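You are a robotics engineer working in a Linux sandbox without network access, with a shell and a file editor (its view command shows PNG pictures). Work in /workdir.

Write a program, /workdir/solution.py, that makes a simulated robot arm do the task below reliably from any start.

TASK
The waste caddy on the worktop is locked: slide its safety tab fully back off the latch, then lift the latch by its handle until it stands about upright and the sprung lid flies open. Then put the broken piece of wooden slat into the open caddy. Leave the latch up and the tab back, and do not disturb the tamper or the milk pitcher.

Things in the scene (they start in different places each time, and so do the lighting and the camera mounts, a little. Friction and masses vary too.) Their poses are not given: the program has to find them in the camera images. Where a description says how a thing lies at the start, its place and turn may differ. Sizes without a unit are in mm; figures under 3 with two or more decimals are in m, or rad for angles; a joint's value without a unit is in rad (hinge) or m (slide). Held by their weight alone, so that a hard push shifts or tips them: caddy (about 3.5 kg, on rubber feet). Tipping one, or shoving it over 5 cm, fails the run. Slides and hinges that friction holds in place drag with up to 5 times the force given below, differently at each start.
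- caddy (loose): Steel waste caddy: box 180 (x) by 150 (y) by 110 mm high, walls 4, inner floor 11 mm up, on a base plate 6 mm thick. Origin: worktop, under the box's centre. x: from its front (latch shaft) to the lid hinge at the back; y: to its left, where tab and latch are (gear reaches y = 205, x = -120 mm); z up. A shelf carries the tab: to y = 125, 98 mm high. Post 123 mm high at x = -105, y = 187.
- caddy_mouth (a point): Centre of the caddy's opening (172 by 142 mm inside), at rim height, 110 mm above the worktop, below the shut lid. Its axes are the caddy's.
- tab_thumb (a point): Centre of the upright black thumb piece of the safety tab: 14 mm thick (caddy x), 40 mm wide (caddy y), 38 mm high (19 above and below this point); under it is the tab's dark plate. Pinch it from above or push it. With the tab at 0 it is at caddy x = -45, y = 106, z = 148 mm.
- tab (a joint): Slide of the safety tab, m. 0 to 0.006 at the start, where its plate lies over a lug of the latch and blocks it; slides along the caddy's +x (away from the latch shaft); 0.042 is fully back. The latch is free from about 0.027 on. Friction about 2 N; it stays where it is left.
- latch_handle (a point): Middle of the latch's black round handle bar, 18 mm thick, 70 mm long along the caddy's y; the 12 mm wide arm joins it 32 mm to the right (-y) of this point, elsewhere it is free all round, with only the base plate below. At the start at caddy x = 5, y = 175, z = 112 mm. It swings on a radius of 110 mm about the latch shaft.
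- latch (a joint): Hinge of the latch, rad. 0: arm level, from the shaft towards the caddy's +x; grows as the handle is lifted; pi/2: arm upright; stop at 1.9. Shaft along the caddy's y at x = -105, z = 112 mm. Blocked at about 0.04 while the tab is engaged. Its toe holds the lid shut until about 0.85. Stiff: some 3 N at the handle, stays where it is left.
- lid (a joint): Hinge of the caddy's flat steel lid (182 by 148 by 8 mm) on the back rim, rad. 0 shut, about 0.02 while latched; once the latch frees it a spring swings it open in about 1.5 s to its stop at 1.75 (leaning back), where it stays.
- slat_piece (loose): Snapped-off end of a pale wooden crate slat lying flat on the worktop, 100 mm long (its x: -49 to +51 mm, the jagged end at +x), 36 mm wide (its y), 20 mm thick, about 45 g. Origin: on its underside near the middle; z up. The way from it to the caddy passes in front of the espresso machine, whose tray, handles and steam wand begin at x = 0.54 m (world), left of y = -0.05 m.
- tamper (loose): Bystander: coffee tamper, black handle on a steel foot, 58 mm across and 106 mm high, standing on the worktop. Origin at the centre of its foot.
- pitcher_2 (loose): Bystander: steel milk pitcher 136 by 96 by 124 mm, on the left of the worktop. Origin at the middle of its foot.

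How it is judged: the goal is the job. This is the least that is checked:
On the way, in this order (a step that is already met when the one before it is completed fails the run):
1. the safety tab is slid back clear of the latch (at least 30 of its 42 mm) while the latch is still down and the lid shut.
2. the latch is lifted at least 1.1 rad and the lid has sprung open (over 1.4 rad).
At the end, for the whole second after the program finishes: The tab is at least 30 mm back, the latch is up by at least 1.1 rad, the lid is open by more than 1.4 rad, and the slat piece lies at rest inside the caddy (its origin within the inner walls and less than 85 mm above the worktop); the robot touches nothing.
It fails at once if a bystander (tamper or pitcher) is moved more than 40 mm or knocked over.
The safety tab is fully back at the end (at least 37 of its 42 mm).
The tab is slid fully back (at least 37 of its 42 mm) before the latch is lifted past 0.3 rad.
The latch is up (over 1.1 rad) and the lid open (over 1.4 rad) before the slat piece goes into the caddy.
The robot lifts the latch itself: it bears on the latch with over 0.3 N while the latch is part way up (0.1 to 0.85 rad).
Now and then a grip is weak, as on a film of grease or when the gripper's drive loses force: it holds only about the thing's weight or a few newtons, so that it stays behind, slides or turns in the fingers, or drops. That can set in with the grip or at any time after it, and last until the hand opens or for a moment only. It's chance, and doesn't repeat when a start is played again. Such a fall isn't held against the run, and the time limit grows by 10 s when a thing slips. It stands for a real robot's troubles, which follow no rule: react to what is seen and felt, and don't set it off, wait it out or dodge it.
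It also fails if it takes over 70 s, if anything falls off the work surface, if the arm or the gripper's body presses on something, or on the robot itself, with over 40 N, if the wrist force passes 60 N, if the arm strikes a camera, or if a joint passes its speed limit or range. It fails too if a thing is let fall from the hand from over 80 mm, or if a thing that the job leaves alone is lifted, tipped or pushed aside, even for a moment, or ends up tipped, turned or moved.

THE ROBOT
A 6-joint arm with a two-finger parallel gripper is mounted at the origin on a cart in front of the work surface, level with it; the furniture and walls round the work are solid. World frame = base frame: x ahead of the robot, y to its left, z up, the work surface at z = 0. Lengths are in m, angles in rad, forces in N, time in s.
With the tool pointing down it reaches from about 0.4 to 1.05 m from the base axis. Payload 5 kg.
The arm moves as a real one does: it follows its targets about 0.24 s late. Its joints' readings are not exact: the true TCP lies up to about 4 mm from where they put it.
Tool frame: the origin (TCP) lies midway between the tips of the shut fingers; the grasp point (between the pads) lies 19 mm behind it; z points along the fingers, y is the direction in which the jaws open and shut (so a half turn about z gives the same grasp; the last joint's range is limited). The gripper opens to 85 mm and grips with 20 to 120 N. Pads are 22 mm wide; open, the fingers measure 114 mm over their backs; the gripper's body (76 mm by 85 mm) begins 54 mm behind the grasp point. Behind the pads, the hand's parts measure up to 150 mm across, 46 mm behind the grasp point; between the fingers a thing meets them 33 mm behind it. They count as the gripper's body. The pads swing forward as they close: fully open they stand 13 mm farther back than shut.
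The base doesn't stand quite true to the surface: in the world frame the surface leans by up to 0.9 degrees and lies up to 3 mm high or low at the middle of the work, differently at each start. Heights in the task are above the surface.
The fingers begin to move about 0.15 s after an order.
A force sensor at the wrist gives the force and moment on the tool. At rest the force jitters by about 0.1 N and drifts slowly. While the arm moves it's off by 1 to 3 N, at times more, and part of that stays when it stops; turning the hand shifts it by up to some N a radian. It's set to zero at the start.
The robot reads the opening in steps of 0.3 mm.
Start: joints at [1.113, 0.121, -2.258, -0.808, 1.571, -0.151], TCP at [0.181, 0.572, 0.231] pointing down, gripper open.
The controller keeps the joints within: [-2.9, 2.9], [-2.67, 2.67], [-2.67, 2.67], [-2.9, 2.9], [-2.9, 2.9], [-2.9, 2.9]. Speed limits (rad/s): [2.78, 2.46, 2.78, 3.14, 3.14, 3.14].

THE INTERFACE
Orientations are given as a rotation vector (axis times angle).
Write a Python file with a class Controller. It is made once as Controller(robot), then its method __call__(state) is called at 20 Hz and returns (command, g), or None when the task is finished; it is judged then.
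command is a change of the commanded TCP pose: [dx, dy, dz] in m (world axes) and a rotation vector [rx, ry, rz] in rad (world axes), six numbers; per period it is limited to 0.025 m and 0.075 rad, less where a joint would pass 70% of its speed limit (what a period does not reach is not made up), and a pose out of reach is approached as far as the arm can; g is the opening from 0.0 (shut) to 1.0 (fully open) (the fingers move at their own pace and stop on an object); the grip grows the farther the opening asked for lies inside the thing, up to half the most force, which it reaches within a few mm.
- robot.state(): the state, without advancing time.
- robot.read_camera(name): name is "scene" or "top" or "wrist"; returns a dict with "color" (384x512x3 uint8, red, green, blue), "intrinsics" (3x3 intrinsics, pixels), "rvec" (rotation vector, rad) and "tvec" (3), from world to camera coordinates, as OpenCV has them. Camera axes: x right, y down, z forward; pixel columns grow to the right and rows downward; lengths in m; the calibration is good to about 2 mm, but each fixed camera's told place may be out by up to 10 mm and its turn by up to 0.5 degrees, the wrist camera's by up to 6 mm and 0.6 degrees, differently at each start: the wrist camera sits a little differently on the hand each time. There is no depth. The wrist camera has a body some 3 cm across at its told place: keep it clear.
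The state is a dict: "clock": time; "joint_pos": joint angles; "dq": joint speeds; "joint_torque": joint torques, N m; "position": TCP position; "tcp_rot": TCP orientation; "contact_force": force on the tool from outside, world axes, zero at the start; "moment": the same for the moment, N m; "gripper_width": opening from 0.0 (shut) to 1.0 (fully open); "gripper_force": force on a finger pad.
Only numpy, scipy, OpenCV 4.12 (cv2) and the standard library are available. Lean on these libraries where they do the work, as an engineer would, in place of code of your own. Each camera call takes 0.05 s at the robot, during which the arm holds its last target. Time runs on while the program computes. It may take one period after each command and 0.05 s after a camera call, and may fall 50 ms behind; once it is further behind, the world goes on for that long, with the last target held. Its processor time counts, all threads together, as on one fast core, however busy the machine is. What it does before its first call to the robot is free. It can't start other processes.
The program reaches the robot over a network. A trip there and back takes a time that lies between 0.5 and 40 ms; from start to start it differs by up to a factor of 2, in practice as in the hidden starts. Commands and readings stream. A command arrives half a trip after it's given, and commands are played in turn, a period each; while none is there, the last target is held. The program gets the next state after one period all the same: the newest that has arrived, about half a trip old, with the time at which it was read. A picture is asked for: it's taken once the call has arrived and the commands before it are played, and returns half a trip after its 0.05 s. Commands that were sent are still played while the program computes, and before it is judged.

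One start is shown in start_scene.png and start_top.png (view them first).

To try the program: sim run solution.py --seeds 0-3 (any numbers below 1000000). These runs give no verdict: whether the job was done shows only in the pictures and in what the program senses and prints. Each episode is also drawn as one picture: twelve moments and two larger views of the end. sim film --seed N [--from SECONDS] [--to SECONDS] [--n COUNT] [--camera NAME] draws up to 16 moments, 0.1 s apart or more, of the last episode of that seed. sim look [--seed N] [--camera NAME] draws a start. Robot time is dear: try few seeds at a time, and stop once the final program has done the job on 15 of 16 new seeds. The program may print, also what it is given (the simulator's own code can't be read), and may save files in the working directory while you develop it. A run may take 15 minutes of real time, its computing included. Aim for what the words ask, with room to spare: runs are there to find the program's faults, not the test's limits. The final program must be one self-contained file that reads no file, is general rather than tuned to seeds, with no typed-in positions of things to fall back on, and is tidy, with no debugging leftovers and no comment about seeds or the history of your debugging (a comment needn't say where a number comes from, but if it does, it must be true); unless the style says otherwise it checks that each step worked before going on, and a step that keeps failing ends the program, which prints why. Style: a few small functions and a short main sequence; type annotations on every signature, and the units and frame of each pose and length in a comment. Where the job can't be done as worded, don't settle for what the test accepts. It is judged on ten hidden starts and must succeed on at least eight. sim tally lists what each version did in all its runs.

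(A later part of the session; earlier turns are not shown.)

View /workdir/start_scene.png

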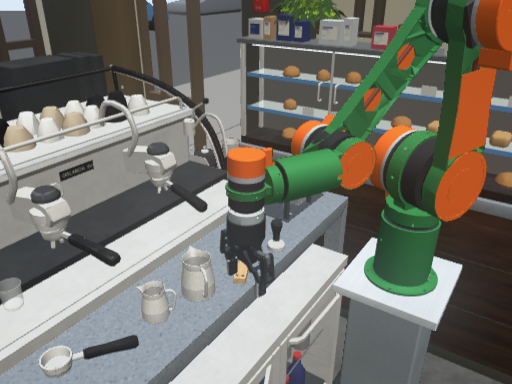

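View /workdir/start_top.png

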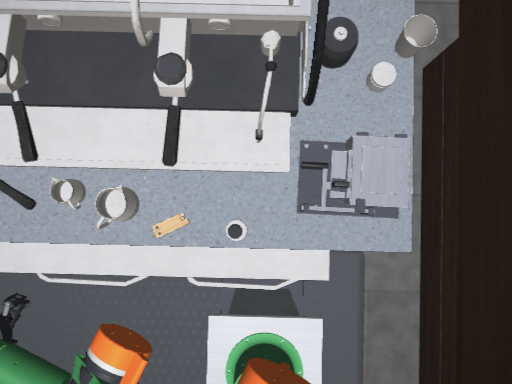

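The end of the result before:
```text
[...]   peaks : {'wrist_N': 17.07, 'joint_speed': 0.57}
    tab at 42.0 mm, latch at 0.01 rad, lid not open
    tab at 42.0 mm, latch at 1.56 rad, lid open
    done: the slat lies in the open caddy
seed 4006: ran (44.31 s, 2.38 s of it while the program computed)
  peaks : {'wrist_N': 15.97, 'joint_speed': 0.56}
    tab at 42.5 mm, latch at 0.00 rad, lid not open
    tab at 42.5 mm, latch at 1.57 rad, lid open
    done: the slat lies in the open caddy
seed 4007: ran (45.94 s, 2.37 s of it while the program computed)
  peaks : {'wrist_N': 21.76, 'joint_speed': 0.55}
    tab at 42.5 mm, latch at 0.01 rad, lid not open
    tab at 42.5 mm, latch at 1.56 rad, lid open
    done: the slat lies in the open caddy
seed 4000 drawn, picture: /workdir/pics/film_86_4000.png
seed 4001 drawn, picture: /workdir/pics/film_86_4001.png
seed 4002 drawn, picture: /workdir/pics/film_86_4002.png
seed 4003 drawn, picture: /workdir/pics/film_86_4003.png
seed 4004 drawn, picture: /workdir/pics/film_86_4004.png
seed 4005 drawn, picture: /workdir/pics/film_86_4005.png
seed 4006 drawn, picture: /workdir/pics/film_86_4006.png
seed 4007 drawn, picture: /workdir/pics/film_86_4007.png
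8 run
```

```bash
cd /workdir && sim run solution.py --seeds 4008-4015 > h2.txt 2>&1; grep -v printed: h2.txt | sed 's/(forces.*limit)//'
python3 - <<'E'
import cv2,glob,numpy as np
for n,r in(('m.png',range(4000,4008)),('m2.png',range(4008,4016))):
    T=[]
    for s in r:
        I=cv2.imread(sorted(glob.glob(f'pics/film_*_{s}.png'))[-1])[675:];I=cv2.resize(I,None,fx=.75,fy=.75,interpolation=cv2.INTER_AREA);cv2.putText(I,str(s),(5,40),0,.8,(0,0,255),2);T.append(I)
    cv2.imwrite(n,np.vstack([np.hstack(T[i:i+2]) for i in range(0,8,2)]))
E
```

View /workdir/m.png

View /workdir/m2.png

```text
seed 4008: ran (47.76 s, 2.36 s of it while the program computed)
  peaks : {'wrist_N': 19.55, 'joint_speed': 0.57}
    tab at 42.0 mm, latch at 0.01 rad, lid not open
    tab at 42.0 mm, latch at 1.57 rad, lid open
    done: the slat lies in the open caddy
seed 4009: ran (47.01 s, 2.42 s of it while the program computed)
  peaks : {'wrist_N': 15.68, 'joint_speed': 0.56}
    tab at 42.5 mm, latch at 0.01 rad, lid not open
    tab at 42.5 mm, latch at 1.57 rad, lid open
    done: the slat lies in the open caddy
seed 4010: ran (46.38 s, 2.43 s of it while the program computed)
  peaks : {'wrist_N': 15.44, 'joint_speed': 0.55}
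    tab at 42.0 mm, latch at 0.01 rad, lid not open
    tab at 42.0 mm, latch at 1.57 rad, lid open
    done: the slat lies in the open caddy
seed 4011: ran (46.43 s, 2.45 s of it while the program computed)
  peaks : {'wrist_N': 18.41, 'joint_speed': 0.56}
    tab at 42.0 mm, latch at 0.01 rad, lid not open
    tab at 42.5 mm, latch at 1.57 rad, lid open
    done: the slat lies in the open caddy
seed 4012: ran (58.55 s, 3.27 s of it while the program computed)
  peaks : {'wrist_N': 19.13, 'joint_speed': 0.56}
    tab at 42.5 mm, latch at 0.00 rad, lid not open
    tab at 42.5 mm, latch at 1.57 rad, lid open
    the slat slipped from the fingers
    done: the slat lies in the open caddy
seed 4013: ran (47.04 s, 2.42 s of it while the program computed)
  peaks : {'wrist_N': 14.9, 'joint_speed': 0.56}
    tab at 42.0 mm, latch at 0.00 rad, lid not open
    tab at 42.5 mm, latch at 1.59 rad, lid open
    done: the slat lies in the open caddy
seed 4014: ran (46.82 s, 2.48 s of it while the program computed)
  peaks : {'wrist_N': 15.55, 'joint_speed': 0.57}
    tab at 42.5 mm, latch at 0.01 rad, lid not open
    tab at 42.5 mm, latch at 1.57 rad, lid open
    done: the slat lies in the open caddy
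seed 4015: ran (47.9 s, 2.27 s of it while the program computed)
  peaks : {'wrist_N': 15.2, 'joint_speed': 0.57}
    tab at 42.5 mm, latch at 0.01 rad, lid not open
    tab at 42.5 mm, latch at 1.56 rad, lid open
    done: the slat lies in the open caddy
seed 4008 drawn, picture: /workdir/pics/film_94_4008.png
seed 4009 drawn, picture: /workdir/pics/film_94_4009.png
seed 4010 drawn, picture: /workdir/pics/film_94_4010.png
seed 4011 drawn, picture: /workdir/pics/film_94_4011.png
seed 4012 drawn, picture: /workdir/pics/film_94_4012.png
seed 4013 drawn, picture: /workdir/pics/film_94_4013.png
seed 4014 drawn, picture: /workdir/pics/film_94_4014.png
seed 4015 drawn, picture: /workdir/pics/film_94_4015.png
8 run
```

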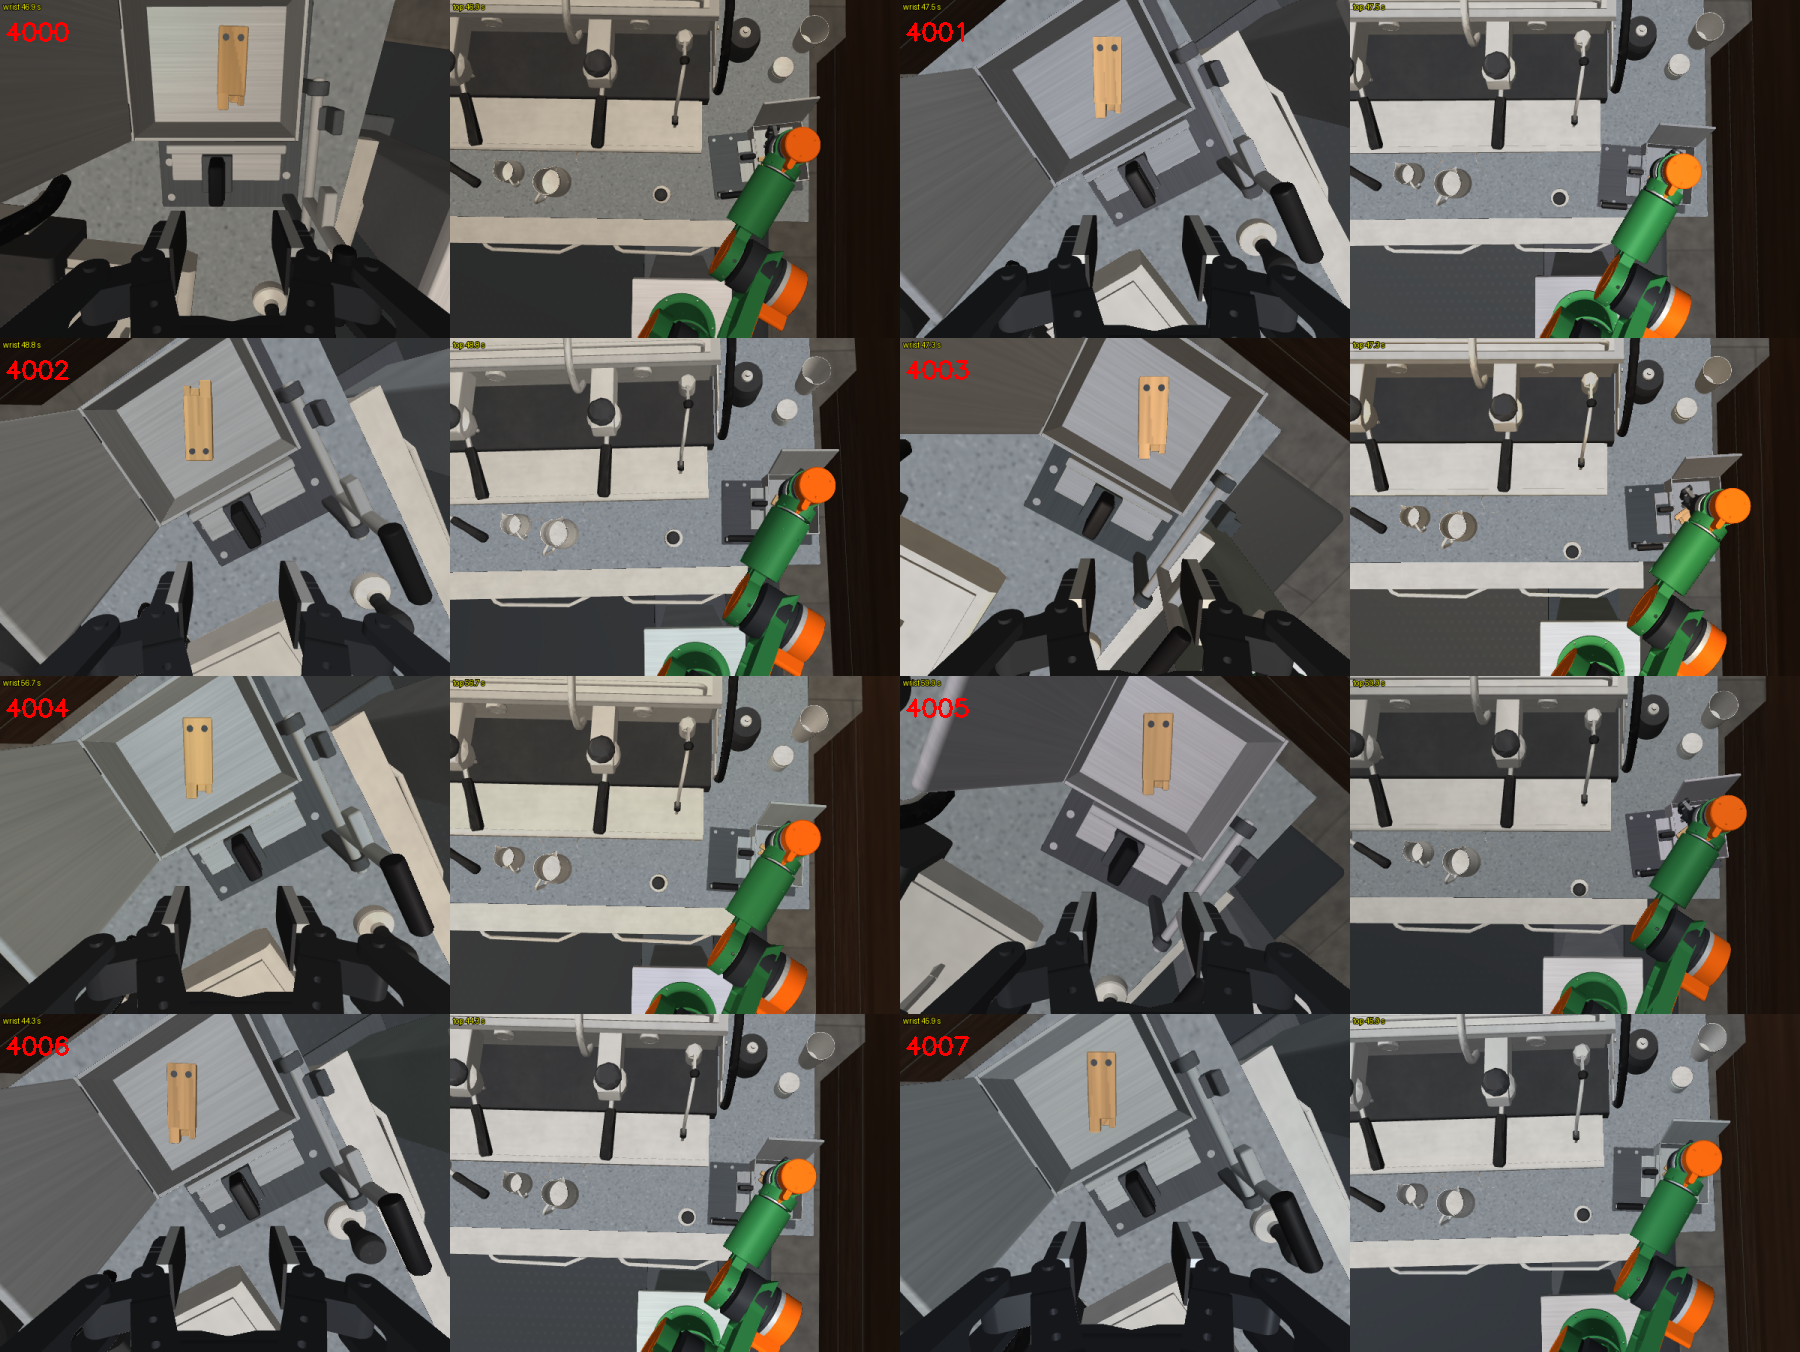

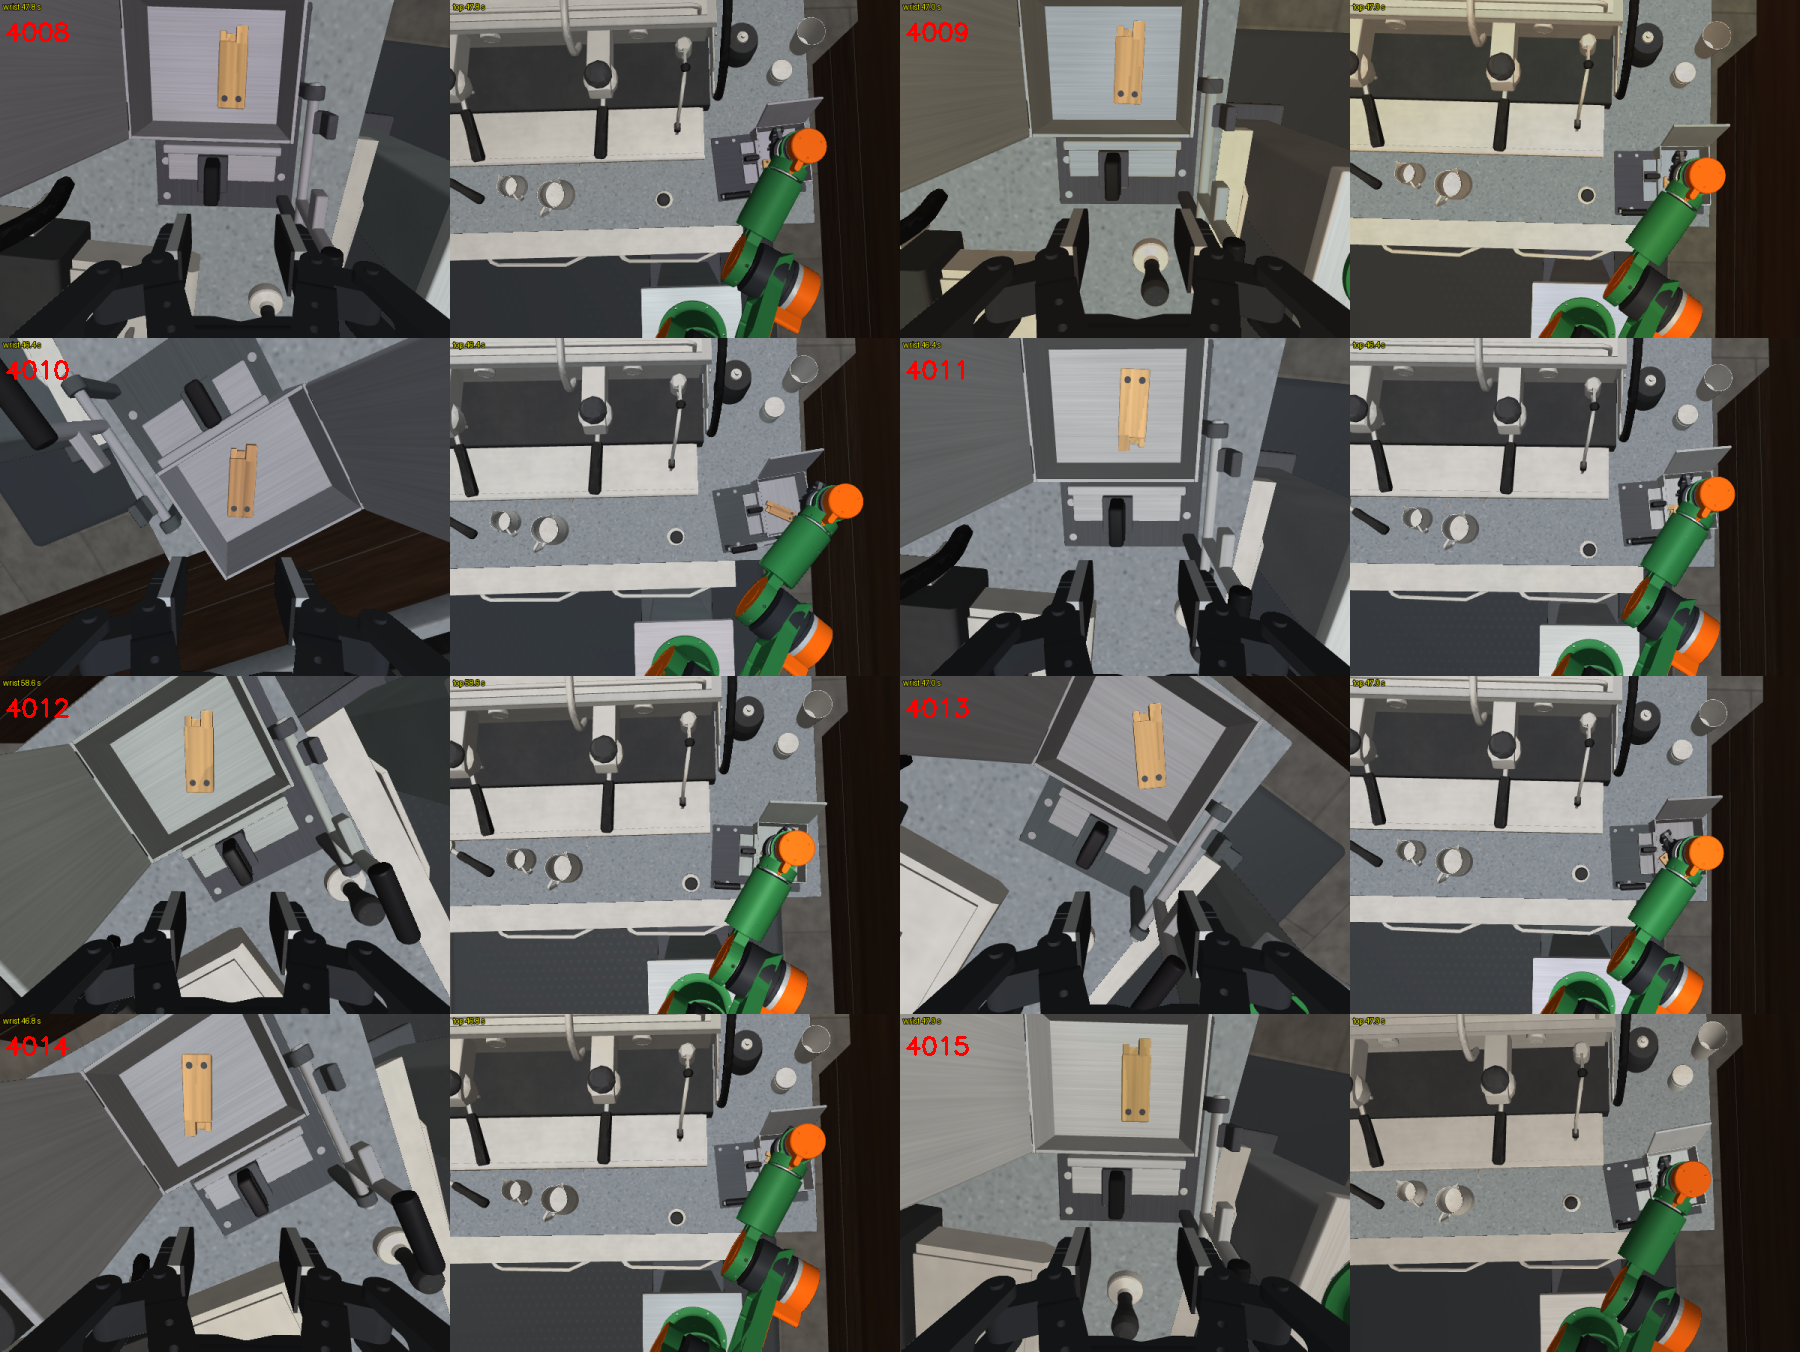

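```bash
cd /workdir && md5sum solution.py; sim tally | tail -40; awk 'length>120' solution.py; grep -niE "seed|debug|open\(|pickle" solution.py; wc -l solution.py
```

```text
10c4409df9c5e69e4260ad648eff20fa  solution.py
versions 1-9: 27 runs
version 10, dev.py: 1 runs, on seeds 210; peak wrist force 17 N, highest fall 5 mm, largest shift of a thing to be left alone 0 mm
version 11, dev.py: 1 runs, on seeds 211; peak wrist force 15 N, highest fall 49 mm, largest shift of a thing to be left alone 0 mm
version 12, dev.py: 1 runs, on seeds 210; peak wrist force 17 N, highest fall 5 mm, largest shift of a thing to be left alone 0 mm
version 13, dev.py: 1 runs, on seeds 212; peak wrist force 24 N, highest fall 230 mm, largest shift of a thing to be left alone 0 mm
version 14, solution.py: 8 runs, on seeds 1000-1007; peak wrist force 40 N, highest fall 6 mm, largest shift of a thing to be left alone 0 mm
version 15, dev.py: 1 runs, on seeds 1002; peak wrist force 40 N, highest fall 3 mm, largest shift of a thing to be left alone 0 mm
version 16, dev.py: 2 runs, on seeds 1002,2000; peak wrist force 21 N, highest fall 2 mm, largest shift of a thing to be left alone 0 mm
version 17, solution.py: 16 runs, on seeds 2000-2015; peak wrist force 22 N, highest fall 5 mm, largest shift of a thing to be left alone 0 mm
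version 18, solution.py: 16 runs, on seeds 3000-3015; peak wrist force 64 N, highest fall 6 mm, largest shift of a thing to be left alone 2 mm
version 19, dev.py: 2 runs, on seeds 3010,3015; peak wrist force 63 N, highest fall 0 mm, largest shift of a thing to be left alone 2 mm
version 20, dev.py: 2 runs, on seeds 3010,3015; peak wrist force 20 N, highest fall 2 mm, largest shift of a thing to be left alone 0 mm
version 21, solution.py as it stands: 16 runs, on seeds 4000-4015; peak wrist force 22 N, highest fall 39 mm, largest shift of a thing to be left alone 0 mm
877 solution.py
```

```bash
cd /workdir && md5sum solution.py; sim tally --help 2>&1 | head; for s in 4004 4012; do sim film --seed $s --from 31 --to 37 --n 12 --camera wrist; done; for s in 4006 4013; do sim film --seed $s --from 33 --to 43 --n 12 --camera wrist; done; python3 - <<'E'
import cv2,glob,os,numpy as np
T=[cv2.resize(cv2.imread(max(glob.glob(f'pics/part_*_{s}.png'),key=os.path.getmtime)),(960,540),interpolation=cv2.INTER_AREA) for s in(4004,4012,4006,4013)]
cv2.imwrite('m.png',np.vstack([np.hstack(T[:2]),np.hstack(T[2:])]))
E
```

View /workdir/m.png

```text
10c4409df9c5e69e4260ad648eff20fa  solution.py
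usage: sim tally [-h] [program]

positional arguments:
  program

options:
  -h, --help  show this help message and exit
picture: /workdir/pics/part_7_4004.png
picture: /workdir/pics/part_8_4012.png
picture: /workdir/pics/part_9_4006.png
picture: /workdir/pics/part_10_4013.png
```

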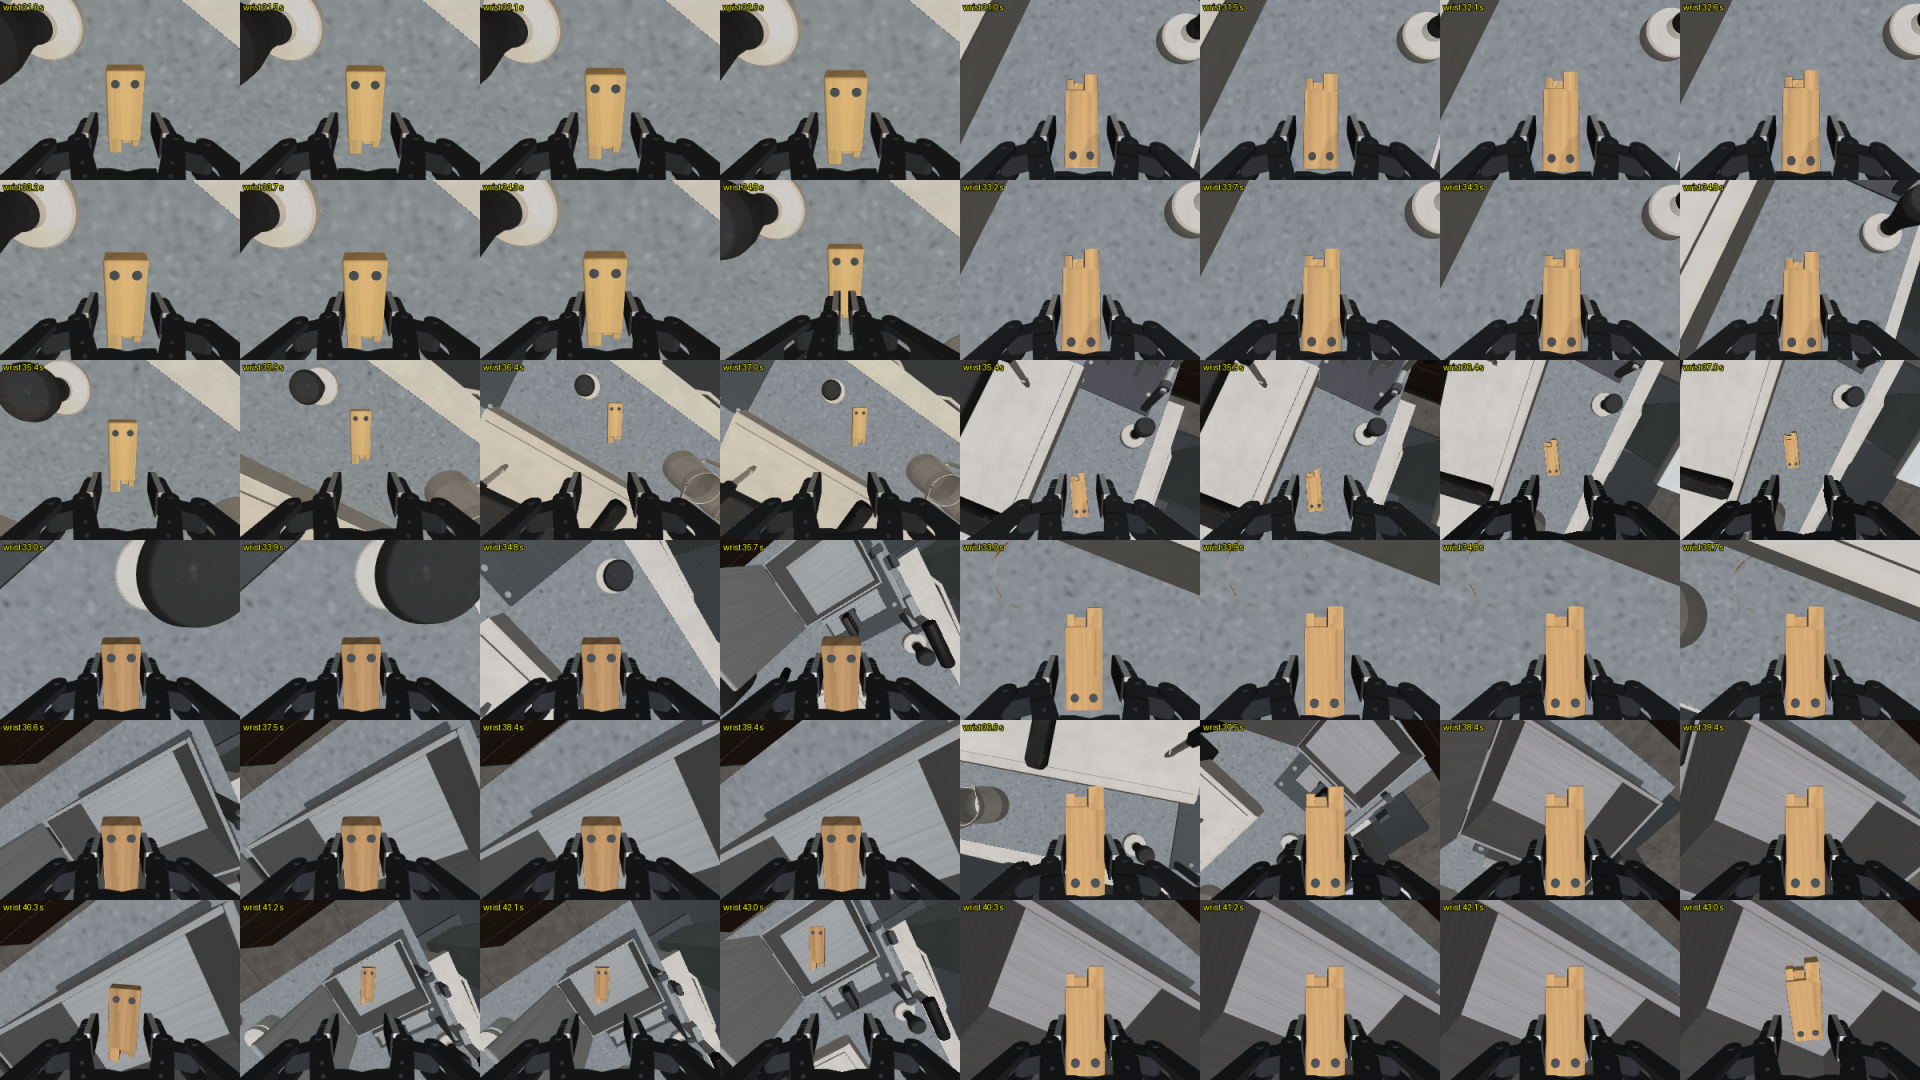

